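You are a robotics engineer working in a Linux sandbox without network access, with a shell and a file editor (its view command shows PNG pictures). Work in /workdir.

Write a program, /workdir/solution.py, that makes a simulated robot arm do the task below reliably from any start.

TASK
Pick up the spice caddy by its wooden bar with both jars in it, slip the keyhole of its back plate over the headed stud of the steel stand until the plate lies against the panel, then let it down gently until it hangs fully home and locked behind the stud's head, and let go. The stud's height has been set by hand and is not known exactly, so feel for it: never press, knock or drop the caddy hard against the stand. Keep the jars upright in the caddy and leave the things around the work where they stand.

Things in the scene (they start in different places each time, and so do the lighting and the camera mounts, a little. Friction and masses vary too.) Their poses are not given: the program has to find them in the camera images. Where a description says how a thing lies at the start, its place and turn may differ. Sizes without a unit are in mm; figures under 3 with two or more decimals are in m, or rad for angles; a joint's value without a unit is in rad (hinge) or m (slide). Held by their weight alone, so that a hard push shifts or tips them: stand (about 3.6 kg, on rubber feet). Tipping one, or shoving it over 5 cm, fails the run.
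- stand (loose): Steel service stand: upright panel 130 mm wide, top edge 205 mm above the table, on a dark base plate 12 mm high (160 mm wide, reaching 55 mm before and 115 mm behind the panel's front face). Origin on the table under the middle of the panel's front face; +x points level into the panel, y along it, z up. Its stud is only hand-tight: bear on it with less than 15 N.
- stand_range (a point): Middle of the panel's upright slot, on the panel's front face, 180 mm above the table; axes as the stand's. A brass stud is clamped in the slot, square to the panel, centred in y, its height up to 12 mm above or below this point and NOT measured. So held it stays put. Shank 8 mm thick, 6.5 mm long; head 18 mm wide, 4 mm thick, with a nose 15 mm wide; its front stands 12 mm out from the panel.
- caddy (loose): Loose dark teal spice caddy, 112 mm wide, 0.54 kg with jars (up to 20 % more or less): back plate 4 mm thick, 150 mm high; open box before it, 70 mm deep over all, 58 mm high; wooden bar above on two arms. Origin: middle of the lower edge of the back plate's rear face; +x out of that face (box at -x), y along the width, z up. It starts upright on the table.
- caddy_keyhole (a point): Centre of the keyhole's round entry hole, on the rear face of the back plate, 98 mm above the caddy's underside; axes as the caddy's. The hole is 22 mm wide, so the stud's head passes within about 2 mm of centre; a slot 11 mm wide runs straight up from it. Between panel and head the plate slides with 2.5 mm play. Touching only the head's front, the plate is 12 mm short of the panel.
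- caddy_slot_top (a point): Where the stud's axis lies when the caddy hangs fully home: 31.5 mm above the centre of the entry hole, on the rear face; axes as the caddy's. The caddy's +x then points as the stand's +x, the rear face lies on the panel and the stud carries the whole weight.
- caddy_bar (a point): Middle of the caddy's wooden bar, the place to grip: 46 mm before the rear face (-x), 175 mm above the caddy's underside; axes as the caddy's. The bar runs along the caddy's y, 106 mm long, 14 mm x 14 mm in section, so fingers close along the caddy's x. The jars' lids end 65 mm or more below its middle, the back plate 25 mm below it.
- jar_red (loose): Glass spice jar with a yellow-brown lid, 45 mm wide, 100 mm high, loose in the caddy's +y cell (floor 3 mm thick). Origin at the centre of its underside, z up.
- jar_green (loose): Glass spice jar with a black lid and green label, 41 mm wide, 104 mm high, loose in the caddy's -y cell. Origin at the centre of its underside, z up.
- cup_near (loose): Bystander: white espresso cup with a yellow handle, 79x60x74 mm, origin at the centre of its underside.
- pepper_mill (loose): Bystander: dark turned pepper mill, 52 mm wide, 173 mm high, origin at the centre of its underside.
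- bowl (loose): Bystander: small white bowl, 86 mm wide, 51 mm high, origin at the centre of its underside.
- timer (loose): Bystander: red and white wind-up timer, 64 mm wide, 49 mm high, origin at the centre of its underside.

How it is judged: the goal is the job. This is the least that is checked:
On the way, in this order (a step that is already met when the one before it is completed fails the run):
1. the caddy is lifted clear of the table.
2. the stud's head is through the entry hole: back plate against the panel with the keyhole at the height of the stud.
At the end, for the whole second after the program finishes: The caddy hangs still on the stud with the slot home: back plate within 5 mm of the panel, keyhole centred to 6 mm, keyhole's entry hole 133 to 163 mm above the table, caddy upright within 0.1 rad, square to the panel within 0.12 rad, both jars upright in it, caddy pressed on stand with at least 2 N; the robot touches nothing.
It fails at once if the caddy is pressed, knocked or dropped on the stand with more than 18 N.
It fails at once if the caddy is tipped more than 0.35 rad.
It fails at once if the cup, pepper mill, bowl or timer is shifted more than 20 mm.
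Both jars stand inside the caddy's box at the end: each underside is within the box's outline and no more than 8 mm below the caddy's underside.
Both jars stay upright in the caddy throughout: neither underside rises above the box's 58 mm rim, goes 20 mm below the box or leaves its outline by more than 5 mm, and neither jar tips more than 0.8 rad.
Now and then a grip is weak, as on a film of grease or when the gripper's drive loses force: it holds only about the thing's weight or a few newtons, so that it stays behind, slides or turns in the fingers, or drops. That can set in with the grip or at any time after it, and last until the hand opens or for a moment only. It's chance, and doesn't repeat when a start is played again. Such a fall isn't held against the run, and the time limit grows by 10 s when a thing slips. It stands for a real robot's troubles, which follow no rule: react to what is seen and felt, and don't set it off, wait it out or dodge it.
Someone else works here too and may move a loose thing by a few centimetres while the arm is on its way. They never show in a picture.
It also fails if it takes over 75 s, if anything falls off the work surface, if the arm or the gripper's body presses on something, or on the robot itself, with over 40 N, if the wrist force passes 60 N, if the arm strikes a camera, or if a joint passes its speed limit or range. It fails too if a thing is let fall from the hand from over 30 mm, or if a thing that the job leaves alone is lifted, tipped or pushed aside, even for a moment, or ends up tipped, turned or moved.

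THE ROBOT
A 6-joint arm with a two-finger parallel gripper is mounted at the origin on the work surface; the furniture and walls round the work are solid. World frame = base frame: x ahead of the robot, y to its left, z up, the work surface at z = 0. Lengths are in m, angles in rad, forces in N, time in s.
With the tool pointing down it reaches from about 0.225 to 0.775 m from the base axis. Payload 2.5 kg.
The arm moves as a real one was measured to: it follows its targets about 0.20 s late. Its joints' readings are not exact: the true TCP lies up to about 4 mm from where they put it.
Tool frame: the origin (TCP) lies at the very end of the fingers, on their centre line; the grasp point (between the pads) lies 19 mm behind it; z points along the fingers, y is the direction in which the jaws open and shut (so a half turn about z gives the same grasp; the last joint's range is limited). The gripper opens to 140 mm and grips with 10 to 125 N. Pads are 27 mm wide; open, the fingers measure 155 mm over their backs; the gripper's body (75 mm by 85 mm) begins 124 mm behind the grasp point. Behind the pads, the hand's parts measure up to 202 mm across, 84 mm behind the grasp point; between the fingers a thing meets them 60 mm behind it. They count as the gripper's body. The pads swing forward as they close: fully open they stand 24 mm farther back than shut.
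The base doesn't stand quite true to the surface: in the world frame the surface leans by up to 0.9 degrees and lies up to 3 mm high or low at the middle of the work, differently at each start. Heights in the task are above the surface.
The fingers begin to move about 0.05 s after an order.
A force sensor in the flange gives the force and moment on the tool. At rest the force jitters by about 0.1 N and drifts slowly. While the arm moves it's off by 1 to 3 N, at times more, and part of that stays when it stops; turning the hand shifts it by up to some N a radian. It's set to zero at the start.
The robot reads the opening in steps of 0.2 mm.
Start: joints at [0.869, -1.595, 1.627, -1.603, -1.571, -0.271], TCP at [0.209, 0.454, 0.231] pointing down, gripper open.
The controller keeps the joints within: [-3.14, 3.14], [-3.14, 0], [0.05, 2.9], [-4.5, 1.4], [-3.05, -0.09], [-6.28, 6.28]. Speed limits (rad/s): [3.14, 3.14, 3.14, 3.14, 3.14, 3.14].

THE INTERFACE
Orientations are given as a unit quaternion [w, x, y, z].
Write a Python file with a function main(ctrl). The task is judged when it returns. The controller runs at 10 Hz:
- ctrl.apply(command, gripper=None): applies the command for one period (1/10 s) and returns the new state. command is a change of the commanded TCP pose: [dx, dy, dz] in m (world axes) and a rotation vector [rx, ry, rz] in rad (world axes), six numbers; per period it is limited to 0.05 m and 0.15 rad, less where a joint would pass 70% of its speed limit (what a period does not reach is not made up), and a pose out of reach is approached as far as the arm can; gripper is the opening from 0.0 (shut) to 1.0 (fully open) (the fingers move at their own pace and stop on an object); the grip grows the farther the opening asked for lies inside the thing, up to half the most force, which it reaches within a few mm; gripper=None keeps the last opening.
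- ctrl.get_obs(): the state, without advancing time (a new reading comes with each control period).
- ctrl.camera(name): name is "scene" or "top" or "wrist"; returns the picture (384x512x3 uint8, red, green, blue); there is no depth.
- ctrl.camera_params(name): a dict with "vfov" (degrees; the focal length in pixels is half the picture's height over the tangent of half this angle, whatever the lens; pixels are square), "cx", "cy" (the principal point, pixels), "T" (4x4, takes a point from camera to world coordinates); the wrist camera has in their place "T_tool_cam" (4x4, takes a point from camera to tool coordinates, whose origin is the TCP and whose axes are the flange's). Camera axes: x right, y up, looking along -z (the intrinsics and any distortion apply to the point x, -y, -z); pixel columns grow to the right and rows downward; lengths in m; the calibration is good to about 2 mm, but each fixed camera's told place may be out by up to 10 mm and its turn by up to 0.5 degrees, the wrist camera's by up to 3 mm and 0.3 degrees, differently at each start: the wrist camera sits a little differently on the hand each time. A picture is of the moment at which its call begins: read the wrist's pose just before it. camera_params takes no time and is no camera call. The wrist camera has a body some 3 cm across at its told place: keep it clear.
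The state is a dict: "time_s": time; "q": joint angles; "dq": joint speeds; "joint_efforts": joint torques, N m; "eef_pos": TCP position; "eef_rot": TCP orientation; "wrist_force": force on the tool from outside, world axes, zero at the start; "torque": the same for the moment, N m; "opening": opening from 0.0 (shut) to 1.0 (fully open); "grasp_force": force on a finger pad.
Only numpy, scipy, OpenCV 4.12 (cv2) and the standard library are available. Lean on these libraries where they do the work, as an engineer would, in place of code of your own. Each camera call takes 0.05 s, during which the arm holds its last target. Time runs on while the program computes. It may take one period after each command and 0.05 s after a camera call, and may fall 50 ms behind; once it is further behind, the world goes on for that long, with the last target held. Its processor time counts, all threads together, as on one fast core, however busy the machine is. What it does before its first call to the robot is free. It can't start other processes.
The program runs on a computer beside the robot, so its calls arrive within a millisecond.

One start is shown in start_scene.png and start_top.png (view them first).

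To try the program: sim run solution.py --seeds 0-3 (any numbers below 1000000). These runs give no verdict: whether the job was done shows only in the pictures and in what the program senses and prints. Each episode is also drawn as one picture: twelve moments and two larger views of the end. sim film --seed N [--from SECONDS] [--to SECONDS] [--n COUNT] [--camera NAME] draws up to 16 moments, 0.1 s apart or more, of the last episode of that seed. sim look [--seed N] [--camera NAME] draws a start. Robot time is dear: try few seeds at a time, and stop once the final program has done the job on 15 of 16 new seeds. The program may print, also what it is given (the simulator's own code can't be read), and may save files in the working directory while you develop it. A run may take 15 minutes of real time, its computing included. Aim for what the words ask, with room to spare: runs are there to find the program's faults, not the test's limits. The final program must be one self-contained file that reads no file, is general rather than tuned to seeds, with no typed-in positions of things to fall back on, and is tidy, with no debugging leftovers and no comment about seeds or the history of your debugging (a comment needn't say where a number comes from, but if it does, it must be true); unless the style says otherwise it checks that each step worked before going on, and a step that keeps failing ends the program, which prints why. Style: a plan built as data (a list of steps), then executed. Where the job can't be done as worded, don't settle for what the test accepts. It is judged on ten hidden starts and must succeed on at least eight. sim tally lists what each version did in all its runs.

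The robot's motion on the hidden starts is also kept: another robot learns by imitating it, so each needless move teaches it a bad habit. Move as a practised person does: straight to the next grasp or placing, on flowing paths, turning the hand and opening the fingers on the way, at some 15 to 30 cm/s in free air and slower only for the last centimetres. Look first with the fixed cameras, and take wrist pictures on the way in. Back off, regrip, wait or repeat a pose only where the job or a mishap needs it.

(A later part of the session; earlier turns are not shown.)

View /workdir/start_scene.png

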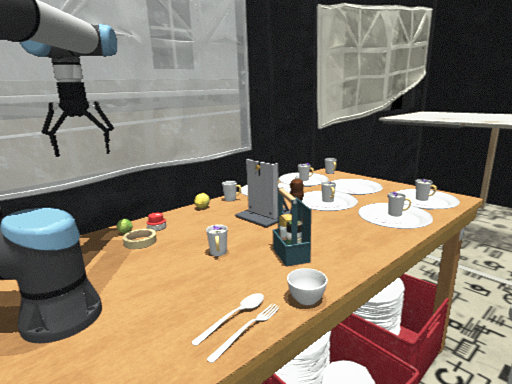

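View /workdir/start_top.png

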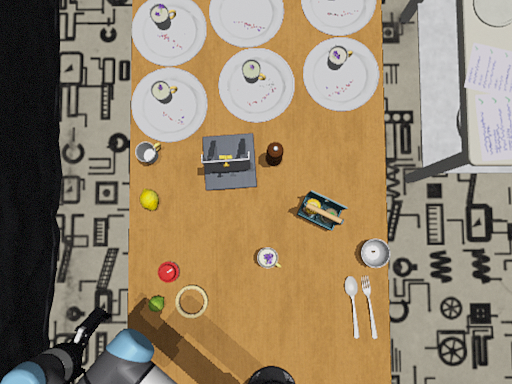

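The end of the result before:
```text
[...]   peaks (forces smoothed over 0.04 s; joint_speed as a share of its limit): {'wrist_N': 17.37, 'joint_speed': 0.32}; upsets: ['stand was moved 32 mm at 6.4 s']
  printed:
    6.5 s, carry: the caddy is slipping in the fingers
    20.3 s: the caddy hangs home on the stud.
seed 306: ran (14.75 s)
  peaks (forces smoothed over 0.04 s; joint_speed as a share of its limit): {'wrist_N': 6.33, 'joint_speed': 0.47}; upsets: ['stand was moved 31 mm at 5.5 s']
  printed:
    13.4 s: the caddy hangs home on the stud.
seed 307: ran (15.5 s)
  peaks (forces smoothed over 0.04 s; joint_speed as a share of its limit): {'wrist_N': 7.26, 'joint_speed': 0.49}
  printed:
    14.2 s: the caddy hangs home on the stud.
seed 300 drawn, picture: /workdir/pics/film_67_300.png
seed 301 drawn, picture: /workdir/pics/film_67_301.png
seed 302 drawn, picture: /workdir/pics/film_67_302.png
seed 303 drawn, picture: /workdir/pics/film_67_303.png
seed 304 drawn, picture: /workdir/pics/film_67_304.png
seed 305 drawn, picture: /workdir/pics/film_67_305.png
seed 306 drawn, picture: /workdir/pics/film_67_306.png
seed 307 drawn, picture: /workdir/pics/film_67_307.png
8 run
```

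```bash
cd /workdir && mv data/run_* old/; sim film --seed 305 --from 5.9 --to 7.4 --n 16 --camera wrist; sim run dev.py --seeds 301,305 | grep -v drawn; cat p_dev.py lg.py
```

```text
picture: /workdir/pics/part_1_305.png
seed 301: ran (23.6 s)
  peaks (forces smoothed over 0.04 s; joint_speed as a share of its limit): {'wrist_N': 7.15, 'joint_speed': 0.46}; upsets: ['stand was moved 23 mm at 7.8 s']
  printed:
    11.4 s, thread: the stud's head did not pass through the keyhole
    22.2 s: the caddy hangs home on the stud.
    data/run_220822485.pkl
seed 305: ran (23.3 s, 0.05 s of it while the program computed)
  peaks (forces smoothed over 0.04 s; joint_speed as a share of its limit): {'wrist_N': 17.37, 'joint_speed': 0.32}; upsets: ['stand was moved 32 mm at 6.4 s']
  printed:
    6.5 s, carry: the caddy is slipping in the fingers
    11.2 s, carry: the grip lost its force
    21.9 s: the caddy hangs home on the stud.
    data/run_220827958.pkl
2 run


import pickle as _p, time as _t, traceback as _tb
_main=main
class _Proxy:
    def __init__(s,c): s.c=c;s.log=[];s.shots=[];s.o=c.get_obs()
    def get_obs(s): return s.c.get_obs()
    def camera_params(s,n): return s.c.camera_params(n)
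    def camera(s,n):
        im=s.c.camera(n);s.shots.append((n,s.o,im,_step()));return im
    def apply(s,a,g=None):
        s.o=s.c.apply(a,g);j=_J[0] if _J else None
        s.log.append((s.o,np.array(a),g,_step(),None if j is None else dict(key=j.keyhole,stand=j.stand and j.stand.T,held=j.held and j.held.T,caddy=j.caddy and j.caddy.T,stud=(j.stud,0),free=None if j.free_load is None else j.free_load[0],target=j.arm.target)));return s.o
import sys as _s
def _step():
    f=_s._getframe();n=''
    while f:
        if isinstance(f.f_locals.get('self'),Job) and not f.f_code.co_name.startswith('_'): n=f.f_code.co_name
        f=f.f_back
    return n
_J=[]
_i=Job.__init__
def _init(s,c): _i(s,c);_J.append(s)
Job.__init__=_init
def main(ctrl):
    p=_Proxy(ctrl)
    try: _main(p)
    except Exception: print(_tb.format_exc())
    j=_J[0];name='data/run_%d.pkl'%(_t.time()*1000%1e9)
    _p.dump(dict(log=p.log,shots=p.shots[-95:],wp=ctrl.camera_params('wrist'),tp=ctrl.camera_params('top')),open(name,'wb'));print(name)
from dbg import *
import sys
d=pickle.load(open(sys.argv[1],'rb'));want=sys.argv[2].split(',')
for o,a,g,st,j in d['log']:
    if st not in want and want!=['all']: continue
    s='%5.2f %-7s'%(o['time_s'],st)
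    if st in('thread','lower','release','unhook') and j['key'] is not None:
        R=j['stand'][:3,:3];pl=transform(np.linalg.solve(j['stand'],tcp(o)@j['held']),FELT_KEYHOLE)
        z=np.array([0,0,j['stud'][0]])
        print(s,(j['key']-z)*1e3,(pl-z)*1e3,'F',(o['wrist_force']-j['free'])@R,'T',o['torque']@R,'%.1f %.0f'%(o['opening']*140,o['grasp_force']))
    else:
        print(s,(o['eef_pos']*1e3).round(0),(a[:3]*1e3).round(1),'%.3f'%a[5],'F',o['wrist_force'].round(1),'%.1f %.0f'%(o['opening']*140,o['grasp_force']), '' if j['held'] is None else show(GRIP@j['held']).round(1), '%.1f'%(j['stud'][0]*1e3),show(j['stand'] if st=='carry' else j['caddy']).round(1))
```

View /workdir/pics/part_1_305.png

```bash
cd /workdir && python3 lg.py data/run_220827958.pkl all | awk '$1>3.5 && $1<12.5'; echo; python3 lg.py data/run_220822485.pkl all | awk '$1>6.5 && $1<21'
```

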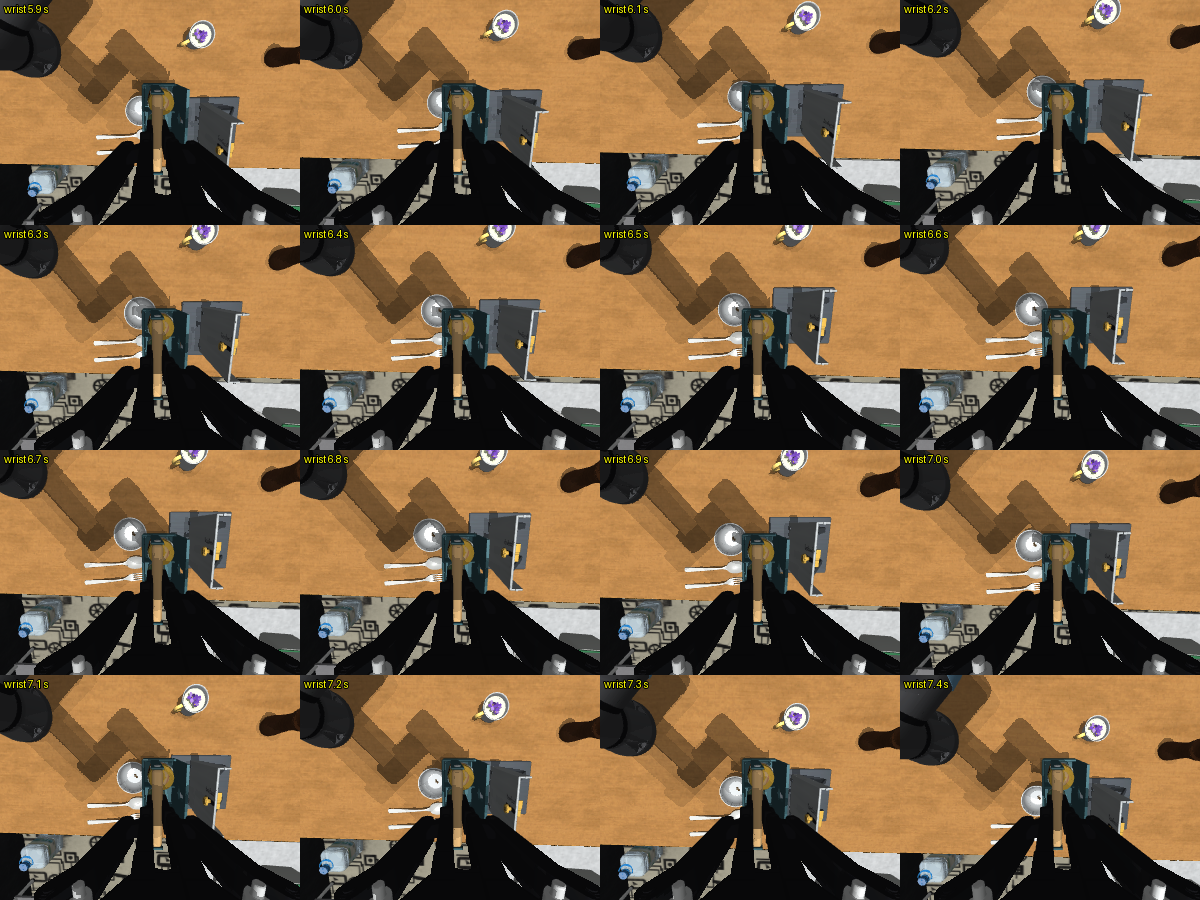

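```text
 3.55 grip    [534.  83. 155.] [0. 0. 0.] 0.000 F [-2.3  0.6  7.7] 11.5 62  180.0 [580.4  82.4  -1.4   0.8  -0.3  -3.3]
 3.65 carry   [533.  83. 155.] [0.  0.  3.3] 0.000 F [-0.9  0.5  2.3] 11.5 62 [-0.2  0.  -0.6  0.   0.   0. ] 180.0 [ 476.8 -195.5    0.     0.     0.     1.1]
 3.80 carry   [533.  83. 156.] [0.  0.  6.7] 0.000 F [ 0.8  0.8 -5.1] 11.5 61 [ 0.3 -0.4 -0.7  0.   0.  -0.2] 180.0 [ 476.8 -195.5    0.     0.     0.     1.1]
 3.90 carry   [533.  83. 161.] [ 0.   0.  20.6] 0.000 F [ 0.9  0.7 -6.7] 11.5 61 [ 0.3 -0.4 -0.7  0.   0.  -0.2] 180.0 [ 476.8 -195.5    0.     0.     0.     1.1]
 4.00 carry   [533.  83. 172.] [-0.1 -0.1 19.5] 0.000 F [ 0.9 -0.2 -5.3] 11.5 61 [ 0.3 -0.4 -0.7  0.   0.  -0.2] 180.0 [ 476.8 -195.5    0.     0.     0.     1.1]
 4.10 carry   [533.  83. 189.] [-2.2 -1.  18.5] 0.000 F [ 0.4  0.3 -5. ] 11.5 61 [ 0.3 -0.4 -0.7  0.   0.  -0.2] 180.0 [ 476.8 -195.5    0.     0.     0.     1.1]
 4.25 carry   [532.  82. 213.] [-5.3 -2.5 14.5] 0.000 F [ 0.9  1.  -4.2] 11.5 61 [ 0.2 -0.1 -0.7  0.1  0.1 -0.1] 180.0 [ 476.8 -195.5    0.     0.     0.     1.1]
 4.35 carry   [528.  80. 226.] [-14.3  -6.7  15.5] 0.001 F [ 1.5  1.2 -5.1] 11.5 61 [ 0.2 -0.1 -0.7  0.1  0.1 -0.1] 180.0 [ 476.8 -195.5    0.     0.     0.     1.1]
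 4.45 carry   [520.  76. 240.] [-13.9  -6.5   5.9] 0.002 F [ 1.3  1.3 -4.4] 11.5 61 [ 0.2 -0.1 -0.7  0.1  0.1 -0.1] 180.0 [ 476.8 -195.5    0.     0.     0.     1.1]
 4.55 carry   [508.  71. 250.] [-17.1  -8.    2.2] 0.003 F [ 1.3  1.3 -4. ] 11.5 61 [ 0.2 -0.1 -0.7  0.1  0.1 -0.1] 180.0 [ 476.8 -195.5    0.     0.     0.     1.1]
 4.70 carry   [488.  61. 258.] [-21.4 -10.    0.1] 0.005 F [ 2.5  1.  -4.1] 11.5 61 [ 0.3 -0.1 -0.7  0.1  0.1 -0.1] 180.0 [ 476.8 -195.5    0.     0.     0.     1.1]
 4.80 carry   [472.  54. 260.] [-31.3 -16.9  -0. ] 0.010 F [ 2.2  2.  -4.7] 11.5 61 [ 0.3 -0.1 -0.7  0.1  0.1 -0.1] 180.0 [ 476.8 -195.5    0.     0.     0.     1.1]
 4.90 carry   [450.  42. 261.] [-17.5 -13.   -0. ] 0.007 F [-0.1  0.6 -4.1] 11.5 61 [ 0.3 -0.1 -0.7  0.1  0.1 -0.1] 180.0 [ 476.8 -195.5    0.     0.     0.     1.1]
 5.00 carry   [428.  28. 261.] [-16.5 -16.2  -0. ] 0.008 F [-0.5  0.9 -5.4] 11.5 61 [ 0.3 -0.1 -0.7  0.1  0.1 -0.1] 180.0 [ 476.8 -195.5    0.     0.     0.     1.1]
 5.15 carry   [404.   9. 261.] [-13.8 -18.    0. ] 0.008 F [ 0.4  2.2 -4.9] 11.5 61 [ 0.2 -0.2 -0.7  0.1  0.1 -0.1] 180.0 [ 476.8 -195.5    0.     0.     0.     1.1]
 5.25 carry   [391.  -5. 261.] [-15.5 -29.3   0. ] 0.011 F [ 1.3  3.1 -4.9] 11.5 61 [ 0.2 -0.2 -0.7  0.1  0.1 -0.1] 180.0 [ 476.8 -195.5    0.     0.     0.     1.1]
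 5.35 carry   [378. -26. 261.] [ -7.3 -20.8   0. ] 0.007 F [ 0.2  0.9 -5.2] 11.5 61 [ 0.2 -0.2 -0.7  0.1  0.1 -0.1] 180.0 [ 476.8 -195.5    0.     0.     0.     1.1]
 5.45 carry   [367. -48. 261.] [ -6.9 -23.7   0. ] 0.006 F [-0.1  1.6 -4.3] 11.5 61 [ 0.2 -0.2 -0.7  0.1  0.1 -0.1] 180.0 [ 476.8 -195.5    0.     0.     0.     1.1]
 5.60 carry   [355. -78. 261.] [ -7. -24.  -0.] 0.005 F [ 0.6  1.5 -4.7] 11.5 61 [ 0.2 -0.2 -0.7  0.1  0.  -0.1] 180.0 [ 476.8 -195.5    0.     0.     0.     1.1]
 5.75 carry   [ 347. -104.  261.] [ -9.9 -34.4  -0. ] 0.005 F [ 1.4  2.8 -4.5] 11.5 61 [ 0.2 -0.1 -0.6  0.1  0.  -0.1] 180.0 [ 476.8 -195.5    0.     0.     0.     1.1]
 5.90 carry   [ 338. -135.  261.] [ -5.5 -31.7  -0.7] 0.007 F [-0.1  2.2 -4.6] 11.5 61 [ 0.2 -0.1 -0.6  0.1  0.  -0.1] 180.0 [ 474.8 -204.8   -0.9    0.2    0.1    1.8]
 6.05 carry   [ 332. -166.  260.] [  5.4 -18.3  -1.9] 0.003 F [-0.3  0.7 -4.6] 11.5 61 [ 0.2 -0.  -0.6  0.1  0.1 -0.1] 180.0 [ 475.2 -205.1   -2.1    0.3    0.1    1.8]
 6.20 carry   [ 333. -188.  259.] [15.4 -9.5 -2.6] 0.002 F [-0.8  0.4 -4.9] 11.5 61 [ 0.3 -0.  -0.6  0.1  0.1 -0.1] 183.8 [ 477.5 -205.2   -6.7    0.6    0.1    1.9]
 6.35 carry   [ 343. -202.  257.] [12.4 -2.4 -2.3] 0.001 F [-0.1  0.5 -4.7] 11.5 61 [ 0.3 -0.  -0.6  0.1  0.1 -0.1] 183.8 [ 478.1 -205.1   -7.8    0.6    0.1    1.9]
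 6.50 carry   [ 355. -208.  254.] [ 8.  -0.3 -1.4] 0.001 F [ 0.5  0.6 -4.7] 11.5 61 [ 0.3 -0.  -0.6  0.1  0.1 -0.1] 183.4 [ 478.  -204.9   -7.7    0.7    0.     2. ]
 6.70 set_down [ 366. -210.  252.] [-0.8  3.5  0.1] 0.000 F [ 1.3  0.9 -5.2] 11.5 61 [ -1.6 -25.1  -8.9  -7.1   1.6  -1.1] 183.4 [ 400.4 -230.1   89.1   -6.7    1.7    0.9]
 6.80 set_down [ 367. -207.  252.] [-4.6 19.6  0.4] 0.000 F [ 1.1 -1.  -4.6] 11.5 61 [ -1.6 -25.1  -8.9  -7.1   1.6  -1.1] 183.4 [ 411.1 -231.6   87.    -6.6    1.7    1. ]
 6.90 set_down [ 366. -197.  252.] [-4.5 19.2  0.4] 0.001 F [ 1.4 -0.4 -4.9] 11.5 61 [ -1.6 -25.1  -8.9  -7.1   1.6  -1.1] 183.4 [ 412.2 -229.3   86.6   -6.5    1.7    1. ]
 7.00 set_down [ 362. -182.  252.] [-4.5 19.5  0.4] 0.001 F [ 1.4 -0.3 -5.3] 11.5 61 [ -1.6 -25.1  -8.9  -7.1   1.6  -1.1] 183.4 [ 410.7 -219.1   86.7   -6.4    1.7    1. ]
 7.15 set_down [ 357. -158.  253.] [-4.5 19.5  0.4] 0.001 F [ 0.5  0.1 -5.1] 11.5 61 [ -1.6 -25.1  -8.9  -7.1   1.6  -1.1] 183.4 [ 407.7 -202.8   87.1   -6.2    1.6    1. ]
 7.25 set_down [ 353. -142.  253.] [-6.8 29.2  0.6] 0.002 F [ 0.8 -0.6 -4.7] 11.5 61 [ -1.6 -25.1  -8.9  -7.1   1.6  -1.1] 183.4 [ 402.8 -177.3   87.6   -5.7    1.4    1.1]
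 7.35 set_down [ 348. -120.  254.] [-4.5 19.5  0.4] 0.002 F [ 0.6  1.4 -5.2] 11.5 61 [ -1.6 -25.1  -8.9  -7.1   1.6  -1.1] 183.4 [ 399.5 -159.8   87.8   -5.1    1.3    1.2]
 7.45 set_down [343. -99. 254.] [-4.1 17.7 -0.3] 0.001 F [ 1.1  2.  -5.2] 11.5 61 [ -1.6 -25.1  -8.9  -7.1   1.6  -1.1] 183.4 [ 395.3 -135.7   88.2   -4.3    1.1    1.2]
 7.55 set_down [339. -79. 254.] [-3.2 13.7 -3.2] 0.001 F [ 1.3  2.  -4.7] 11.5 61 [ -1.6 -25.1  -8.9  -7.1   1.6  -1.1] 183.4 [ 390.9 -111.3   88.7   -3.4    0.8    1.4]
 7.70 set_down [333. -58. 252.] [-2.6 10.9 -6.5] 0.001 F [ 0.7  0.7 -3.5] 11.5 61 [ -1.6 -25.1  -8.9  -7.1   1.6  -1.1] 183.4 [386.9 -89.4  88.6  -2.6   0.6   1.5]
 7.80 set_down [331. -47. 248.] [ -2.4  10.4 -16.1] 0.001 F [ 1.   1.  -4.1] 11.5 61 [ -1.6 -25.1  -8.9  -7.1   1.6  -1.1] 183.4 [382.4 -64.9  86.4  -1.7   0.3   1.6]
 7.90 set_down [329. -37. 238.] [ -0.7   2.9 -13.7] 0.001 F [ 1.2  1.9 -3.9] 11.5 61 [ -1.6 -25.1  -8.9  -7.1   1.6  -1.1] 183.4 [380.3 -53.   82.2  -1.2   0.2   1.6]
 8.00 set_down [327. -30. 226.] [ -0.1   0.5 -14.9] 0.001 F [ 0.9  1.5 -4.9] 11.5 61 [ -1.6 -25.1  -8.9  -7.1   1.6  -1.1] 183.4 [378.3 -41.3  72.7  -0.7   0.    1.7]
 8.10 set_down [326. -27. 212.] [  0.    0.  -11.1] 0.000 F [ 1.2  1.6 -5.1] 11.5 61 [ -1.6 -25.1  -8.9  -7.1   1.6  -1.1] 183.4 [377.  -33.1  60.3  -0.2  -0.1   1.7]
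 8.25 set_down [325. -25. 195.] [ 0.  0. -8.] 0.000 F [ 1.   1.3 -5. ] 11.5 61 [ -1.6 -25.1  -8.9  -7.1   1.6  -1.1] 183.4 [376.3 -28.5  46.7   0.2  -0.2   1.8]
 8.35 set_down [325. -25. 187.] [ 0.   0.  -7.9] 0.000 F [ 1.2  1.6 -4.5] 11.5 61 [ -1.6 -25.1  -8.9  -7.1   1.6  -1.1] 183.4 [375.9 -25.4  30.    0.6  -0.3   1.8]
 8.45 set_down [325. -24. 180.] [ 0.  0. -2.] 0.000 F [ 1.1  1.5 -5.2] 11.5 61 [ -1.6 -25.1  -8.9  -7.1   1.6  -1.1] 183.4 [376.  -24.8  22.    0.7  -0.3   1.8]
 8.55 set_down [325. -24. 174.] [ 0.   0.  -1.5] 0.000 F [ 1.1  1.5 -5.2] 11.5 61 [ -1.6 -25.1  -8.9  -7.1   1.6  -1.1] 183.4 [376.  -24.4  14.5   0.8  -0.3   1.8]
 8.65 set_down [325. -24. 171.] [ 0.   0.  -1.5] 0.000 F [ 0.8  1.7 -4.9] 11.5 61 [ -1.6 -25.1  -8.9  -7.1   1.6  -1.1] 183.4 [375.9 -24.2   9.3   0.8  -0.3   1.8]
 8.80 set_down [325. -24. 168.] [ 0.   0.  -1.5] 0.000 F [ 0.7  1.1 -4.2] 11.5 61 [ -1.6 -25.1  -8.9  -7.1   1.6  -1.1] 183.4 [375.9 -24.2   6.2   0.8  -0.4   1.8]
 8.90 set_down [325. -24. 167.] [ 0.   0.  -1.5] 0.000 F [ 0.8  1.4 -4.7] 11.5 61 [ -1.6 -25.1  -8.9  -7.1   1.6  -1.1] 183.4 [375.9 -24.1   3.4   0.8  -0.4   1.8]
 9.00 set_down [325. -24. 166.] [ 0.   0.  -1.5] 0.000 F [ 0.8  1.6 -4.5] 11.5 61 [ -1.6 -25.1  -8.9  -7.1   1.6  -1.1] 183.4 [376.  -24.1   2.1   0.8  -0.4   1.8]
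 9.10 set_down [325. -24. 164.] [ 0.   0.  -1.5] 0.000 F [ 0.8  1.5 -4.6] 11.5 61 [ -1.6 -25.1  -8.9  -7.1   1.6  -1.1] 183.4 [376.  -24.2   0.7   0.8  -0.4   1.8]
 9.20 set_down [325. -24. 163.] [ 0.   0.  -1.5] 0.000 F [ 0.4  1.3 -4.7] 11.5 61 [ -1.6 -25.1  -8.9  -7.1   1.6  -1.1] 183.4 [376.  -24.2  -0.8   0.8  -0.4   1.8]
 9.35 set_down [325. -24. 161.] [ 0.   0.  -1.5] 0.000 F [ 0.8  1.3 -4.7] 11.5 61 [ -1.6 -25.1  -8.9  -7.1   1.6  -1.1] 183.4 [376.  -24.1  -2.3   0.8  -0.4   1.8]
 9.45 set_down [325. -24. 160.] [ 0.   0.  -1.5] 0.000 F [ 0.8  1.2 -4.5] 11.5 61 [ -1.6 -25.1  -8.9  -7.1   1.6  -1.1] 183.4 [375.9 -24.1  -4.3   0.8  -0.4   1.8]
 9.55 set_down [326. -24. 159.] [ 0.   0.  -1.5] 0.000 F [ 1.2  4.5 13.1] 11.5 63 [ -1.6 -25.1  -8.9  -7.1   1.6  -1.1] 183.4 [376.  -24.1  -5.5   0.8  -0.4   1.8]
 9.65 find_again [326. -24. 158.] [0.2 0.1 2.9] -0.000 F [ 0.9  1.  -0. ] 21.5 0 [ -1.6 -25.1  -8.9  -7.1   1.6  -1.1] 183.4 [376.7 -24.2  -6.3   0.8  -0.4   1.8]
 9.75 find_again [326. -24. 158.] [0. 0. 0.] 0.000 F [0.8 1.5 0.3] 46.4 0 [ -1.6 -25.1  -8.9  -7.1   1.6  -1.1] 183.4 [376.7 -24.2  -6.3   0.8  -0.4   1.8]
 9.85 find_again [326. -24. 158.] [0. 0. 0.] 0.000 F [0.9 1.4 0.4] 59.9 0 [ -1.6 -25.1  -8.9  -7.1   1.6  -1.1] 183.4 [376.7 -24.2  -6.3   0.8  -0.4   1.8]
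 9.95 find_again [326. -24. 158.] [0. 0. 0.] 0.000 F [ 1.1  1.2 -0.3] 59.9 0 [ -1.6 -25.1  -8.9  -7.1   1.6  -1.1] 183.4 [376.7 -24.2  -6.3   0.8  -0.4   1.8]
10.15 reach   [326. -24. 159.] [ 0.7  3.1 -1.3] 0.002 F [0.7 0.3 0.2] 59.9 0 [ -1.6 -25.1  -8.9  -7.1   1.6  -1.1] 183.4 [376.1  -4.8  -3.6   0.4  -0.3   3.3]
10.30 reach   [326. -22. 157.] [ 1.7  7.7 -3.1] 0.007 F [ 0.2 -0.9  0.1] 59.9 0 [ -1.6 -25.1  -8.9  -7.1   1.6  -1.1] 183.4 [376.2  -4.7  -3.4   0.4  -0.4   3.3]
10.40 reach   [327. -18. 155.] [ 1.1  4.8 -2. ] 0.000 F [1.4 1.3 0.6] 59.9 0 [ -1.6 -25.1  -8.9  -7.1   1.6  -1.1] 183.4 [376.2  -4.7  -3.4   0.4  -0.4   3.3]
10.50 grip    [328. -13. 154.] [0. 0. 0.] 0.000 F [1.  2.  0.1] 59.9 0 [ -1.6 -25.1  -8.9  -7.1   1.6  -1.1] 183.4 [376.2  -4.7  -3.4   0.4  -0.4   3.3]
10.60 grip    [329. -10. 153.] [0. 0. 0.] 0.000 F [1.1 1.5 0.5] 59.9 0 [ -1.6 -25.1  -8.9  -7.1   1.6  -1.1] 183.4 [376.2  -4.7  -3.4   0.4  -0.4   3.3]
10.70 grip    [329.  -9. 153.] [0. 0. 0.] 0.000 F [0.7 0.9 0. ] 50.1 0 [ -1.6 -25.1  -8.9  -7.1   1.6  -1.1] 183.4 [376.2  -4.7  -3.4   0.4  -0.4   3.3]
10.80 grip    [329.  -9. 152.] [0. 0. 0.] 0.000 F [ 0.9  0.3 -0.1] 25.1 0 [ -1.6 -25.1  -8.9  -7.1   1.6  -1.1] 183.4 [376.2  -4.7  -3.4   0.4  -0.4   3.3]
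10.90 grip    [329.  -9. 152.] [0. 0. 0.] 0.000 F [-1.   0.3  3.9] 11.5 61 [ -1.6 -25.1  -8.9  -7.1   1.6  -1.1] 183.4 [376.2  -4.7  -3.4   0.4  -0.4   3.3]
11.00 carry   [329.  -9. 153.] [0.  0.  2.8] 0.000 F [ 0.2  0.1 -1.7] 11.5 61 [ 0.   0.2 -0.2 -0.   0.   0. ] 183.4 [ 478.  -204.9   -7.7    0.7    0.     2. ]
11.15 carry   [329.  -9. 154.] [0.  0.  7.3] 0.000 F [ 0.5  0.3 -1.2] 13.5 12 [ 0.4  0.3  0.2  0.1 -0.1 -0.2] 183.4 [ 478.  -204.9   -7.7    0.7    0.     2. ]
11.30 set_down [329.  -9. 159.] [-0.3 -0.6 -0.8] -0.000 F [ 0.2  0.6 -0.7] 13.5 8 [ 0.4  0.3  0.2  0.1 -0.1 -0.2] 183.4 [376.3  -4.3  -1.2   0.5  -0.4   3.1]
11.40 find_again [329.  -9. 161.] [ 0.2  0.6 -2.1] -0.000 F [ 0.6  0.8 -0.2] 23.5 0 [ 0.4  0.3  0.2  0.1 -0.1 -0.2] 183.4 [376.4  -4.4   3.9   0.5  -0.4   3.1]
11.50 find_again [329.  -9. 160.] [0. 0. 0.] 0.000 F [ 0.9  0.9 -0. ] 48.4 0 [ 0.4  0.3  0.2  0.1 -0.1 -0.2] 183.4 [376.4  -4.4   3.9   0.5  -0.4   3.1]
11.60 find_again [329.  -9. 160.] [0. 0. 0.] 0.000 F [ 1.   0.4 -0.1] 59.9 0 [ 0.4  0.3  0.2  0.1 -0.1 -0.2] 183.4 [376.4  -4.4   3.9   0.5  -0.4   3.1]
11.70 find_again [329.  -9. 160.] [0. 0. 0.] 0.000 F [ 1.1  0.7 -0.2] 59.9 0 [ 0.4  0.3  0.2  0.1 -0.1 -0.2] 183.4 [376.4  -4.4   3.9   0.5  -0.4   3.1]
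11.85 reach   [329.  -9. 159.] [ 0.   0.1 -3.2] 0.002 F [0.9 0.8 0.1] 59.9 0 [ 0.4  0.3  0.2  0.1 -0.1 -0.2] 183.4 [376.4  -4.   -3.5   0.6  -0.5   3.5]
11.95 reach   [329.  -9. 158.] [ 0.   0.1 -4.1] 0.001 F [1.  0.7 0.3] 59.9 0 [ 0.4  0.3  0.2  0.1 -0.1 -0.2] 183.4 [376.4  -4.   -3.5   0.6  -0.5   3.5]
12.05 grip    [329.  -9. 155.] [0. 0. 0.] 0.000 F [0.9 1.  0.1] 59.9 0 [ 0.4  0.3  0.2  0.1 -0.1 -0.2] 183.4 [376.4  -4.   -3.5   0.6  -0.5   3.5]
12.15 grip    [329.  -9. 153.] [0. 0. 0.] 0.000 F [0.8 0.8 0.3] 50.1 0 [ 0.4  0.3  0.2  0.1 -0.1 -0.2] 183.4 [376.4  -4.   -3.5   0.6  -0.5   3.5]
12.25 grip    [329.  -8. 153.] [0. 0. 0.] 0.000 F [0.9 0.9 0.3] 25.1 0 [ 0.4  0.3  0.2  0.1 -0.1 -0.2] 183.4 [376.4  -4.   -3.5   0.6  -0.5   3.5]
12.35 grip    [329.  -9. 153.] [0. 0. 0.] 0.000 F [-2.   1.2  7.8] 11.5 61 [ 0.4  0.3  0.2  0.1 -0.1 -0.2] 183.4 [376.4  -4.   -3.5   0.6  -0.5   3.5]
12.45 carry   [329.  -9. 153.] [0.  0.  2.8] 0.000 F [0.2 0.4 1.2] 11.5 61 [-0.1  0.2 -0.5  0.   0.   0. ] 183.4 [ 478.  -204.9   -7.7    0.7    0.     2. ]

 6.55 carry   [ 571. -203.  251.] [ 9.3  1.8 -0.8] -0.000 F [ 0.7 -1.2 -6.1] 11.5 61 [-1.1 -0.2 -0.8  0.1  0.  -0.2] 177.4 [ 690.8 -175.1   -4.2    0.3    0.9   14.8]
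 6.70 carry   [ 582. -203.  250.] [ 6.9  1.8 -0.6] -0.000 F [ 1.1 -1.7 -5.6] 11.5 61 [-1.1 -0.3 -0.8  0.1  0.  -0.2] 177.4 [ 690.8 -175.1   -4.2    0.3    0.9   14.8]
 6.85 carry   [ 590. -202.  250.] [ 6.4  1.7 -0.8] 0.000 F [ 1.  -1.7 -5.5] 11.5 61 [-1.1 -0.3 -0.9  0.1  0.  -0.2] 177.4 [ 690.5 -175.    -4.1    0.3    0.9   14.8]
 7.00 carry   [ 597. -200.  249.] [ 6.   1.5 -1.4] 0.000 F [ 0.3 -1.2 -5.8] 11.5 61 [-1.1 -0.3 -0.9  0.1  0.  -0.2] 177.3 [ 690.5 -175.1   -4.2    0.3    0.9   14.8]
 7.15 carry   [ 603. -199.  248.] [ 5.5  1.4 -1.9] -0.000 F [ 0.5 -0.7 -5.6] 11.5 61 [-1.1 -0.3 -0.9  0.1  0.  -0.2] 177.3 [ 690.5 -175.    -4.3    0.3    0.9   14.8]
 7.30 carry   [ 609. -197.  246.] [ 5.1  1.4 -2.2] 0.000 F [ 0.8 -1.2 -5.6] 11.5 61 [-1.2 -0.4 -1.   0.1  0.1 -0.2] 177.3 [ 690.5 -174.9   -4.3    0.3    0.9   14.8]
 7.45 carry   [ 614. -196.  244.] [ 4.6  1.2 -2.6] -0.000 F [ 1.  -1.7 -5.6] 11.5 61 [-1.2 -0.5 -1.1  0.   0.1 -0.2] 177.2 [ 690.6 -174.9   -4.5    0.3    0.9   14.8]
 7.60 carry   [ 619. -195.  241.] [ 4.2  1.1 -2.7] -0.000 F [ 1.1 -1.5 -5.2] 11.5 61 [-1.2 -0.6 -1.2  0.   0.1 -0.2] 177.2 [ 690.6 -174.9   -4.6    0.3    0.9   14.8]
 7.75 carry   [ 623. -193.  239.] [ 3.4  0.9 -2.2] -0.000 F [ 1.1 -1.3 -5.1] 11.5 61 [-1.3 -0.7 -1.2 -0.   0.1 -0.2] 177.2 [ 690.6 -174.9   -4.7    0.3    0.9   14.7]
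 7.90 carry   [ 627. -192.  237.] [ 2.2  0.6 -1.5] -0.000 F [ 0.9 -1.3 -5.7] 11.5 61 [-1.3 -0.8 -1.3 -0.   0.2 -0.2] 177.2 [ 690.6 -174.9   -4.8    0.3    0.9   14.7]
 8.00 thread  [-18.   0.   0.] [-21.21   0.23   0.96] F [ 0.46 -0.21 -0.03] T [-0.03  0.01  0.04] 11.5 61
 8.10 thread  [-17.   0.   0.] [-19.59   0.28   0.22] F [-0.42  0.16  0.09] T [-0.03  0.02  0.04] 11.5 61
 8.20 thread  [-16.   0.   0.] [-18.28   0.26  -0.01] F [ 0.13 -0.11 -0.29] T [-0.05  0.01  0.04] 11.5 61
 8.30 thread  [-15.   0.   0.] [-17.24   0.25  -0.18] F [ 0.1  -0.07  0.23] T [-0.04  0.02  0.04] 11.5 61
 8.40 thread  [-14.74   0.     0.  ] [-16.2    0.2   -0.17] F [-0.08 -0.15  0.19] T [-0.03  0.    0.05] 11.5 61
 8.50 thread  [-13.94   0.     0.  ] [-15.51   0.26  -0.24] F [-0.51 -0.39 -0.23] T [-0.04  0.02  0.06] 11.5 61
 8.60 thread  [-13.14   0.     0.  ] [-14.82   0.28  -0.21] F [ 0.   -0.28 -0.08] T [-0.02  0.04  0.05] 11.5 61
 8.70 thread  [-12.34   0.     0.  ] [-14.07   0.25  -0.21] F [-0.29 -0.04  0.22] T [-0.03  0.03  0.05] 11.5 61
 8.80 thread  [-11.57   0.     0.  ] [-13.3    0.25  -0.23] F [-0.14  0.13  0.17] T [-0.03  0.03  0.05] 11.5 61
 8.95 thread  [-10.8   0.    0. ] [-12.26   0.26  -0.21] F [-0.13  0.08  0.01] T [-0.05  0.03  0.04] 11.5 61
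 9.05 thread  [-10.   0.   0.] [-11.64   0.23  -0.17] F [-0.07  0.02  0.02] T [-0.03  0.03  0.04] 11.5 61
 9.15 thread  [-9.2  0.   0. ] [-10.93   0.25  -0.22] F [-0.25 -0.01  0.52] T [-0.03  0.02  0.06] 11.5 61
 9.25 thread  [-8.43  0.    0.  ] [-10.15   0.25  -0.23] F [-0.38  0.01  0.27] T [-0.03  0.04  0.05] 11.5 61
 9.35 thread  [-7.65  0.    0.  ] [-9.36  0.24 -0.22] F [-0.21 -0.2  -0.01] T [-0.04  0.03  0.07] 11.5 61
 9.45 thread  [-6.86  0.    0.  ] [-8.6   0.26 -0.21] F [-0.18 -0.28 -0.02] T [-0.04  0.03  0.06] 11.5 61
 9.55 thread  [-6.1  0.   0. ] [-7.85  0.23 -0.22] F [-0.17 -0.4  -0.03] T [-0.04  0.03  0.06] 11.5 61
 9.65 thread  [-5.35  0.    0.  ] [-7.07  0.23 -0.23] F [-0.23 -0.05  0.28] T [-0.03  0.04  0.05] 11.5 61
 9.75 thread  [-4.57  0.    0.  ] [-6.28  0.25 -0.19] F [ 0.   -0.23  0.07] T [-0.04  0.03  0.04] 11.5 61
 9.85 thread  [-3.78  0.    0.  ] [-5.51  0.25 -0.19] F [-0.32 -0.15 -0.25] T [-0.04  0.03  0.05] 11.5 61
10.00 thread  [-3.01  0.    0.  ] [-4.46  0.23 -0.21] F [-0.15  0.06 -0.03] T [-0.03  0.03  0.06] 11.5 61
10.10 thread  [-2.21  0.    0.  ] [-3.84  0.28 -0.25] F [-0.52 -0.5  -0.05] T [-0.04  0.03  0.05] 11.5 61
10.20 thread  [-1.41  0.    0.  ] [-3.14  0.24 -0.25] F [-0.51  0.11 -0.09] T [-0.03  0.03  0.04] 11.5 61
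10.30 thread  [-0.64  0.    0.  ] [-2.35  0.23 -0.18] F [-0.32  0.28  0.1 ] T [-0.04  0.03  0.05] 11.5 61
10.40 thread  [0.15 0.   0.  ] [-1.57  0.27 -0.2 ] F [-0.32  0.14 -0.13] T [-0.03  0.02  0.04] 11.5 61
10.50 thread  [0.93 0.   0.  ] [-0.8   0.26 -0.23] F [-0.49  0.18  0.11] T [-0.03  0.02  0.04] 11.5 61
10.60 thread  [1.7 0.  0. ] [-0.03  0.25 -0.25] F [-0.17  0.13  0.17] T [-0.04  0.03  0.05] 11.5 61
10.70 thread  [2.47 0.   0.  ] [ 0.75  0.26 -0.25] F [-0.33 -0.26 -0.14] T [-0.04  0.03  0.05] 11.5 61
10.80 thread  [3.25 0.   0.  ] [ 1.5   0.23 -0.28] F [-0.28 -0.08  0.13] T [-0.04  0.03  0.04] 11.5 61
10.90 thread  [4. 0. 0.] [ 2.3   0.26 -0.24] F [-0.33 -0.02  0.27] T [-0.03  0.03  0.06] 11.5 61
11.05 thread  [4.8 0.  0. ] [ 3.34  0.24 -0.23] F [-0.44 -0.2   0.03] T [-0.04  0.03  0.05] 11.5 61
11.15 thread  [5.6 0.  0. ] [ 3.95  0.23 -0.22] F [ 0.13 -0.22  0.11] T [-0.04  0.03  0.06] 11.5 61
11.25 thread  [6.4 0.  0. ] [ 4.68  0.22 -0.2 ] F [-0.29 -0.37 -0.16] T [-0.03  0.02  0.06] 11.5 61
11.35 thread  [7.18 0.   0.  ] [ 5.45  0.25 -0.21] F [-0.16 -0.12 -0.05] T [-0.03  0.03  0.06] 11.5 61
11.45 thread  [7.95 0.   0.  ] [ 6.24  0.28 -0.26] F [-0.35 -0.18  0.12] T [-0.03  0.03  0.05] 11.5 61
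11.55 draw_back [ 656. -185.  234.] [-1.  -0.3  0. ] 0.000 F [ 1.1 -1.2 -5.8] 11.5 61 [-1.3 -0.8 -1.3 -0.   0.2 -0.2] 177.2 [ 696.1 -173.6   75.8    0.4    0.9   14.7]
11.65 draw_back [ 656. -185.  234.] [-1.  -0.3  0. ] 0.000 F [ 1.1 -1.2 -5.7] 11.5 61 [-1.3 -0.8 -1.3 -0.   0.2 -0.2] 177.2 [ 696.8 -173.4   75.8    0.4    0.9   14.7]
11.75 draw_back [ 655. -185.  234.] [-1.  -0.3  0. ] 0.000 F [ 1.1 -1.4 -5.4] 11.5 61 [-1.3 -0.8 -1.3 -0.   0.2 -0.2] 177.2 [ 696.7 -173.5   75.8    0.4    0.9   14.7]
11.85 draw_back [ 654. -185.  234.] [-1.  -0.3  0. ] 0.000 F [ 0.8 -1.2 -5.5] 11.5 61 [-1.3 -0.8 -1.3 -0.   0.2 -0.2] 177.2 [ 696.2 -173.6   75.8    0.4    0.9   14.7]
11.95 draw_back [ 653. -185.  234.] [-1.  -0.3  0. ] 0.000 F [ 1.  -1.4 -5.8] 11.5 61 [-1.3 -0.8 -1.3 -0.   0.2 -0.2] 177.2 [ 695.3 -173.8   75.9    0.4    0.9   14.7]
12.05 draw_back [ 652. -186.  234.] [-1.  -0.3  0. ] 0.000 F [ 1.1 -1.2 -5.9] 11.5 61 [-1.3 -0.8 -1.3 -0.   0.2 -0.2] 177.2 [ 694.4 -174.    75.9    0.4    0.9   14.7]
12.15 draw_back [ 652. -186.  234.] [-1.  -0.3  0. ] 0.000 F [ 1.1 -1.2 -5.5] 11.5 61 [-1.3 -0.8 -1.3 -0.   0.2 -0.2] 177.2 [ 693.5 -174.3   75.9    0.4    0.9   14.7]
12.25 draw_back [ 651. -186.  234.] [-1.  -0.3  0. ] 0.000 F [ 1.1 -1.3 -5.3] 11.5 61 [-1.3 -0.8 -1.3 -0.   0.2 -0.2] 177.2 [ 692.5 -174.5   75.9    0.4    0.9   14.7]
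12.35 draw_back [ 650. -186.  234.] [-1.  -0.3  0. ] 0.000 F [ 1.2 -1.1 -5.4] 11.5 61 [-1.3 -0.8 -1.3 -0.   0.2 -0.2] 177.2 [ 691.6 -174.8   75.9    0.4    0.9   14.7]
12.45 draw_back [ 649. -187.  234.] [-1.  -0.3  0. ] 0.000 F [ 1.4 -1.3 -5.6] 11.5 61 [-1.3 -0.8 -1.3 -0.   0.2 -0.2] 177.2 [ 690.6 -175.1   76.     0.4    0.9   14.7]
12.55 draw_back [ 648. -187.  234.] [-1.  -0.3  0. ] 0.000 F [ 1.5 -1.3 -5.4] 11.5 61 [-1.3 -0.8 -1.3 -0.   0.2 -0.2] 177.2 [ 689.6 -175.3   76.     0.4    0.9   14.7]
12.65 draw_back [ 647. -187.  234.] [-1.  -0.3  0. ] 0.000 F [ 1.4 -0.9 -5.4] 11.5 61 [-1.3 -0.8 -1.3 -0.   0.2 -0.2] 177.2 [ 688.7 -175.6   76.     0.4    0.9   14.7]
12.75 draw_back [ 646. -187.  234.] [-1.  -0.3  0. ] 0.000 F [ 1.4 -1.1 -5.7] 11.5 61 [-1.3 -0.8 -1.3 -0.   0.2 -0.2] 177.2 [ 687.7 -175.8   76.     0.4    0.9   14.7]
12.85 draw_back [ 645. -188.  234.] [-1.  -0.3  0. ] 0.000 F [ 1.  -1.1 -5.8] 11.5 61 [-1.3 -0.8 -1.3 -0.   0.2 -0.2] 177.2 [ 686.7 -176.    76.     0.4    0.9   14.7]
12.95 draw_back [ 644. -188.  234.] [-1.  -0.3  0. ] 0.000 F [ 1.2 -1.1 -5.8] 11.5 61 [-1.3 -0.8 -1.3 -0.   0.2 -0.2] 177.2 [ 685.8 -176.3   76.1    0.4    0.9   14.7]
13.05 draw_back [ 643. -188.  234.] [-1.  -0.3  0. ] 0.000 F [ 1.2 -1.4 -5.9] 11.5 61 [-1.3 -0.8 -1.3 -0.   0.2 -0.2] 177.2 [ 684.8 -176.5   76.1    0.4    0.9   14.7]
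13.15 draw_back [ 642. -188.  234.] [-2.4 -0.6  0. ] 0.000 F [ 1.4 -0.9 -5.4] 11.5 61 [-1.3 -0.8 -1.3 -0.   0.2 -0.2] 177.2 [ 683.8 -176.8   76.1    0.4    0.9   14.7]
13.25 draw_back [ 640. -189.  234.] [-2.4 -0.6  0. ] 0.000 F [ 1.6 -1.3 -5.2] 11.5 61 [-1.3 -0.8 -1.3 -0.   0.2 -0.2] 177.2 [ 682.8 -177.1   76.1    0.4    0.9   14.7]
13.35 draw_back [ 638. -189.  234.] [-2.4 -0.6  0. ] 0.000 F [ 1.5 -1.7 -5.7] 11.5 61 [-1.3 -0.8 -1.3 -0.   0.2 -0.2] 177.2 [ 681.2 -177.5   76.1    0.4    0.9   14.7]
13.45 draw_back [ 636. -190.  234.] [-2.4 -0.6  0. ] 0.000 F [ 1.7 -0.8 -4.8] 11.5 61 [-1.3 -0.8 -1.3 -0.   0.2 -0.2] 177.2 [ 679.1 -178.1   76.1    0.4    0.9   14.7]
13.55 draw_back [ 633. -191.  234.] [-2.4 -0.6  0. ] 0.000 F [ 1.3 -1.4 -5.5] 11.5 61 [-1.3 -0.8 -1.3 -0.   0.2 -0.2] 177.2 [ 676.8 -178.6   76.2    0.4    0.9   14.7]
13.65 carry   [ 631. -191.  234.] [-0.2 -0.   2.5] 0.000 F [ 1.1 -1.5 -5.5] 11.5 61 [-1.3 -0.8 -1.3 -0.   0.2 -0.2] 177.2 [ 690.6 -174.9   -4.8    0.3    0.9   14.7]
13.80 carry   [ 629. -192.  236.] [-1.6 -0.4  6.4] 0.000 F [ 1.1 -1.6 -6.1] 11.5 61 [-1.3 -0.8 -1.3 -0.   0.2 -0.2] 177.2 [ 710.2 -163.1   -5.     0.3    0.8   14.8]
13.90 carry   [ 628. -192.  240.] [-6.9 -1.5  9. ] 0.000 F [ 1.9 -1.3 -6.6] 11.5 61 [-1.3 -0.8 -1.3 -0.   0.2 -0.2] 177.2 [ 710.2 -163.1   -5.     0.3    0.8   14.8]
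14.00 carry   [ 624. -193.  246.] [-6.3 -0.9  4.1] 0.000 F [ 1.5 -1.4 -5.4] 11.5 61 [-1.3 -0.8 -1.3 -0.   0.2 -0.2] 177.2 [ 710.2 -163.1   -5.     0.3    0.8   14.8]
14.15 carry   [ 617. -194.  253.] [-8.4 -1.2  2.7] 0.000 F [ 1.  -1.7 -5.5] 11.5 61 [-1.3 -0.8 -1.3 -0.   0.2 -0.2] 177.0 [ 710.1 -163.2   -4.9    0.3    0.8   14.8]
14.30 carry   [ 609. -195.  257.] [-16.1  -2.4   1.4] 0.000 F [ 2.4 -1.2 -5.3] 11.5 61 [-1.3 -0.7 -1.3 -0.   0.2 -0.2] 177.0 [ 710.1 -163.2   -4.4    0.3    0.8   14.8]
14.45 carry   [ 596. -197.  260.] [-8.6 -0.7 -0.7] 0.000 F [ 1.5 -1.6 -5.1] 11.5 61 [-1.3 -0.7 -1.3 -0.   0.2 -0.2] 176.9 [ 710.  -163.2   -4.3    0.3    0.8   14.8]
14.60 carry   [ 586. -198.  260.] [ 3.3  1.8 -2.8] 0.000 F [ 0.3 -1.7 -4.7] 11.5 61 [-1.2 -0.5 -1.2  0.   0.1 -0.2] 176.9 [ 710.2 -163.2   -4.4    0.3    0.8   14.8]
14.75 carry   [ 585. -198.  258.] [12.3  3.4 -3.2] -0.000 F [-0.2 -1.9 -4.8] 11.5 61 [-1.2 -0.4 -1.1  0.1  0.1 -0.2] 176.9 [ 710.2 -163.1   -4.3    0.3    0.9   14.8]
14.90 carry   [ 592. -195.  255.] [ 9.2  2.5 -1.9] -0.000 F [ 0.7 -1.6 -5.9] 11.5 61 [-1.2 -0.3 -1.   0.1  0.1 -0.2] 176.9 [ 710.3 -163.    -4.2    0.3    0.9   14.8]
15.05 carry   [ 602. -192.  253.] [ 6.9  1.8 -1.3] -0.000 F [ 0.8 -1.3 -5.9] 11.5 61 [-1.2 -0.3 -1.   0.1  0.1 -0.2] 176.9 [ 710.2 -163.    -4.2    0.3    0.9   14.8]
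15.20 carry   [ 609. -190.  251.] [ 6.4  1.8 -1.4] -0.000 F [ 1.1 -1.1 -5.6] 11.5 61 [-1.2 -0.3 -1.   0.1  0.1 -0.2] 176.9 [ 710.  -162.9   -4.2    0.3    0.9   14.8]
15.35 carry   [ 616. -189.  250.] [ 5.8  1.5 -1.7] 0.000 F [ 0.4 -1.7 -5.1] 11.5 61 [-1.2 -0.3 -1.   0.1  0.1 -0.2] 176.9 [ 709.8 -163.    -4.     0.3    0.9   14.8]
15.50 carry   [ 622. -187.  248.] [ 5.4  1.4 -2.1] 0.000 F [ 0.7 -1.3 -5.3] 11.5 61 [-1.2 -0.3 -1.   0.1  0.1 -0.2] 176.9 [ 709.7 -163.    -4.     0.3    0.9   14.8]
15.65 carry   [ 628. -185.  246.] [ 5.   1.3 -2.4] 0.000 F [ 0.4 -1.3 -5.5] 11.5 61 [-1.2 -0.3 -1.   0.1  0.1 -0.2] 176.9 [ 709.8 -163.    -4.2    0.3    0.9   14.8]
15.80 carry   [ 633. -184.  244.] [ 4.6  1.2 -2.6] 0.000 F [ 0.8 -1.7 -5.2] 11.5 61 [-1.2 -0.3 -1.   0.1  0.1 -0.2] 176.9 [ 709.9 -162.9   -4.3    0.3    0.9   14.8]
15.95 carry   [ 638. -183.  241.] [ 4.3  1.2 -2.6] 0.000 F [ 0.6 -1.  -5.3] 11.5 61 [-1.2 -0.5 -1.2  0.1  0.1 -0.2] 176.9 [ 709.9 -162.9   -4.5    0.3    0.9   14.8]
16.10 carry   [ 642. -182.  239.] [ 4.   1.1 -2.6] 0.000 F [ 0.4 -1.3 -5.6] 11.5 61 [-1.2 -0.6 -1.2  0.   0.1 -0.2] 176.9 [ 709.9 -162.9   -4.6    0.3    0.9   14.8]
16.25 carry   [ 646. -180.  236.] [ 1.7  0.5 -1.1] 0.000 F [ 1.1 -1.  -5.4] 11.5 61 [-1.3 -0.6 -1.3  0.   0.1 -0.2] 176.9 [ 709.9 -162.8   -4.7    0.3    0.8   14.8]
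16.35 thread  [-18.   0.   0.] [-21.01   0.17   0.82] F [-0.19 -0.45 -0.06] T [-0.03  0.01  0.06] 11.5 61
16.45 thread  [-17.   0.   0.] [-19.49   0.2    0.19] F [-0.34 -0.21  0.05] T [-0.03  0.02  0.04] 11.5 61
16.55 thread  [-16.   0.   0.] [-18.27   0.25  -0.11] F [-0.14  0.22 -0.3 ] T [-0.05  0.03  0.04] 11.5 61
16.65 thread  [-15.   0.   0.] [-17.2    0.26  -0.18] F [ 0.06 -0.01 -0.13] T [-0.03  0.03  0.04] 11.5 61
16.75 thread  [-14.7   0.    0. ] [-16.2    0.26  -0.2 ] F [0.23 0.05 0.06] T [-0.04  0.01  0.05] 11.5 61
16.85 thread  [-13.9   0.    0. ] [-15.47   0.22  -0.23] F [-0.08 -0.07  0.14] T [-0.02  0.03  0.05] 11.5 61
16.95 thread  [-13.1   0.    0. ] [-14.78   0.25  -0.23] F [-0.02 -0.39  0.29] T [-0.04  0.04  0.04] 11.5 61
17.05 thread  [-12.3   0.    0. ] [-14.05   0.24  -0.23] F [-0.32 -0.1   0.11] T [-0.03  0.03  0.05] 11.5 61
17.15 thread  [-11.55   0.     0.  ] [-13.25   0.26  -0.25] F [-0.12 -0.49  0.02] T [-0.03  0.03  0.05] 11.5 61
17.30 thread  [-10.75   0.     0.  ] [-12.23   0.2   -0.21] F [-0.17  0.18 -0.14] T [-0.03  0.02  0.04] 11.5 61
17.40 thread  [-9.95  0.    0.  ] [-11.6    0.27  -0.24] F [ 0.07  0.06 -0.08] T [-0.03  0.03  0.04] 11.5 61
17.50 thread  [-9.15  0.    0.  ] [-10.87   0.23  -0.21] F [-0.06  0.11  0.21] T [-0.03  0.03  0.04] 11.5 61
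17.60 thread  [-8.37  0.    0.  ] [-10.13   0.24  -0.24] F [0.   0.06 0.34] T [-0.03  0.03  0.04] 11.5 61
17.70 thread  [-7.63  0.    0.  ] [-9.33  0.25 -0.23] F [ 0.11 -0.28  0.34] T [-0.03  0.03  0.05] 11.5 61
17.80 thread  [-6.83  0.    0.  ] [-8.55  0.2  -0.21] F [-0.15 -0.26  0.49] T [-0.03  0.04  0.05] 11.5 61
17.90 thread  [-6.05  0.    0.  ] [-7.81  0.25 -0.26] F [ 0.12 -0.18  0.25] T [-0.03  0.05  0.05] 11.5 61
18.00 thread  [-5.31  0.    0.  ] [-7.02  0.23 -0.25] F [-0.04 -0.09  0.42] T [-0.02  0.04  0.04] 11.5 61
18.10 thread  [-4.52  0.    0.  ] [-6.25  0.25 -0.25] F [ 0.17 -0.22  0.35] T [-0.03  0.03  0.04] 11.5 61
18.20 thread  [-3.75  0.    0.  ] [-5.48  0.24 -0.28] F [ 0.18 -0.14  0.28] T [-0.03  0.03  0.04] 11.5 61
18.35 thread  [-2.98  0.    0.  ] [-4.42  0.27 -0.24] F [-0.58 -0.19  0.47] T [-0.04  0.03  0.06] 11.5 61
18.45 thread  [-2.18  0.    0.  ] [-3.81  0.24 -0.24] F [ 0.06 -0.17  0.11] T [-0.03  0.03  0.05] 11.5 61
18.55 thread  [-1.38  0.    0.  ] [-3.11  0.25 -0.27] F [ 0.13 -0.07  0.46] T [-0.03  0.03  0.04] 11.5 61
18.65 thread  [-0.61  0.    0.  ] [-2.34  0.25 -0.19] F [ 0.03 -0.36  0.6 ] T [-0.03  0.03  0.05] 11.5 61
18.75 thread  [0.16 0.   0.  ] [-1.54  0.25 -0.24] F [-0.26 -0.46  0.21] T [-0.03  0.03  0.04] 11.5 61
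18.85 thread  [0.96 0.   0.  ] [-0.79  0.22 -0.24] F [-0.12  0.1   0.48] T [-0.03  0.04  0.04] 11.5 61
18.95 thread  [1.71 0.   0.  ] [-0.01  0.24 -0.24] F [-0.03 -0.02  0.39] T [-0.03  0.03  0.05] 11.5 61
19.05 thread  [0.28 0.   0.  ] [ 0.48  0.2  -0.32] F [-2.94 -0.09  0.61] T [ 0.04  1.1  -0.06] 11.5 61
19.15 lower   [ 0.28  0.   -1.  ] [ 0.75  0.11 -0.45] F [-4.39  0.07  1.14] T [ 0.    1.75 -0.08] 11.5 62
19.25 lower   [ 0.28  0.   -2.2 ] [ 0.46  0.06 -0.86] F [-2.39 -0.21  1.09] T [-0.11  0.92 -0.06] 11.5 61
19.35 lower   [ 0.28  0.   -3.4 ] [ 0.21  0.16 -1.62] F [-0.6  -0.07  0.31] T [-0.04  0.33  0.01] 11.5 61
19.45 lower   [ 0.27  0.   -4.6 ] [ 0.13  0.24 -2.69] F [0.29 0.29 0.13] T [-0.03  0.11  0.02] 11.5 61
19.55 lower   [ 0.27  0.   -5.8 ] [ 0.04  0.24 -3.86] F [ 0.3  -0.09  0.34] T [-0.03  0.03  0.04] 11.5 61
19.65 lower   [ 0.27  0.   -7.  ] [ 0.    0.25 -5.03] F [ 0.06 -0.04  0.18] T [-0.03  0.04  0.04] 11.5 61
19.75 lower   [ 0.27  0.   -8.2 ] [-0.01  0.23 -6.24] F [ 0.27 -0.08  0.3 ] T [-0.03  0.03  0.04] 11.5 61
19.85 lower   [ 0.27  0.   -9.82] [-0.01  0.27 -7.43] F [ 0.13 -0.04  0.45] T [-0.03  0.05  0.05] 11.5 61
19.95 lower   [  0.27   0.   -12.41] [ 0.01  0.23 -8.87] F [-0.15 -0.76  0.87] T [-0.02  0.05  0.06] 11.5 61
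20.05 lower   [  0.27   0.   -15.41] [  0.02   0.21 -10.82] F [0.34 0.03 0.13] T [-0.03  0.03  0.05] 11.5 61
20.15 lower   [  0.27   0.   -18.41] [ -0.02   0.27 -13.42] F [-0.1   0.04  0.16] T [-0.03  0.05  0.04] 11.5 61
20.25 lower   [  0.27   0.   -21.41] [ -0.02   0.22 -16.17] F [ 0.1  -0.39  0.21] T [-0.02  0.04  0.04] 11.5 61
20.35 lower   [  0.27   0.   -24.41] [ -0.01   0.24 -19.09] F [ 0.34 -0.14  0.4 ] T [-0.03  0.04  0.04] 11.5 61
20.45 lower   [  0.27   0.   -26.68] [ -0.03   0.3  -22.09] F [ 0.32 -0.07 -0.11] T [-0.03  0.03  0.05] 11.5 61
20.55 lower   [  0.27   0.   -28.08] [ -0.02   0.23 -24.64] F [-0.06 -0.11  0.22] T [-0.04  0.03  0.05] 11.5 61
20.65 lower   [  0.27   0.   -28.94] [ -0.07   0.28 -26.76] F [ 0.13 -0.09  0.35] T [-0.04  0.04  0.04] 11.5 61
20.75 lower   [  0.27   0.   -29.64] [ -0.05   0.3  -28.12] F [ 0.26 -0.09  0.18] T [-0.03  0.04  0.05] 11.5 61
20.85 lower   [  0.27   0.   -30.34] [ -0.04   0.25 -29.11] F [ 0.13 -0.54  0.42] T [-0.02  0.05  0.07] 11.5 61
20.95 lower   [  0.27   0.   -31.04] [ -0.01   0.25 -29.89] F [ 0.07 -0.54  0.43] T [-0.03  0.04  0.06] 11.5 61
```

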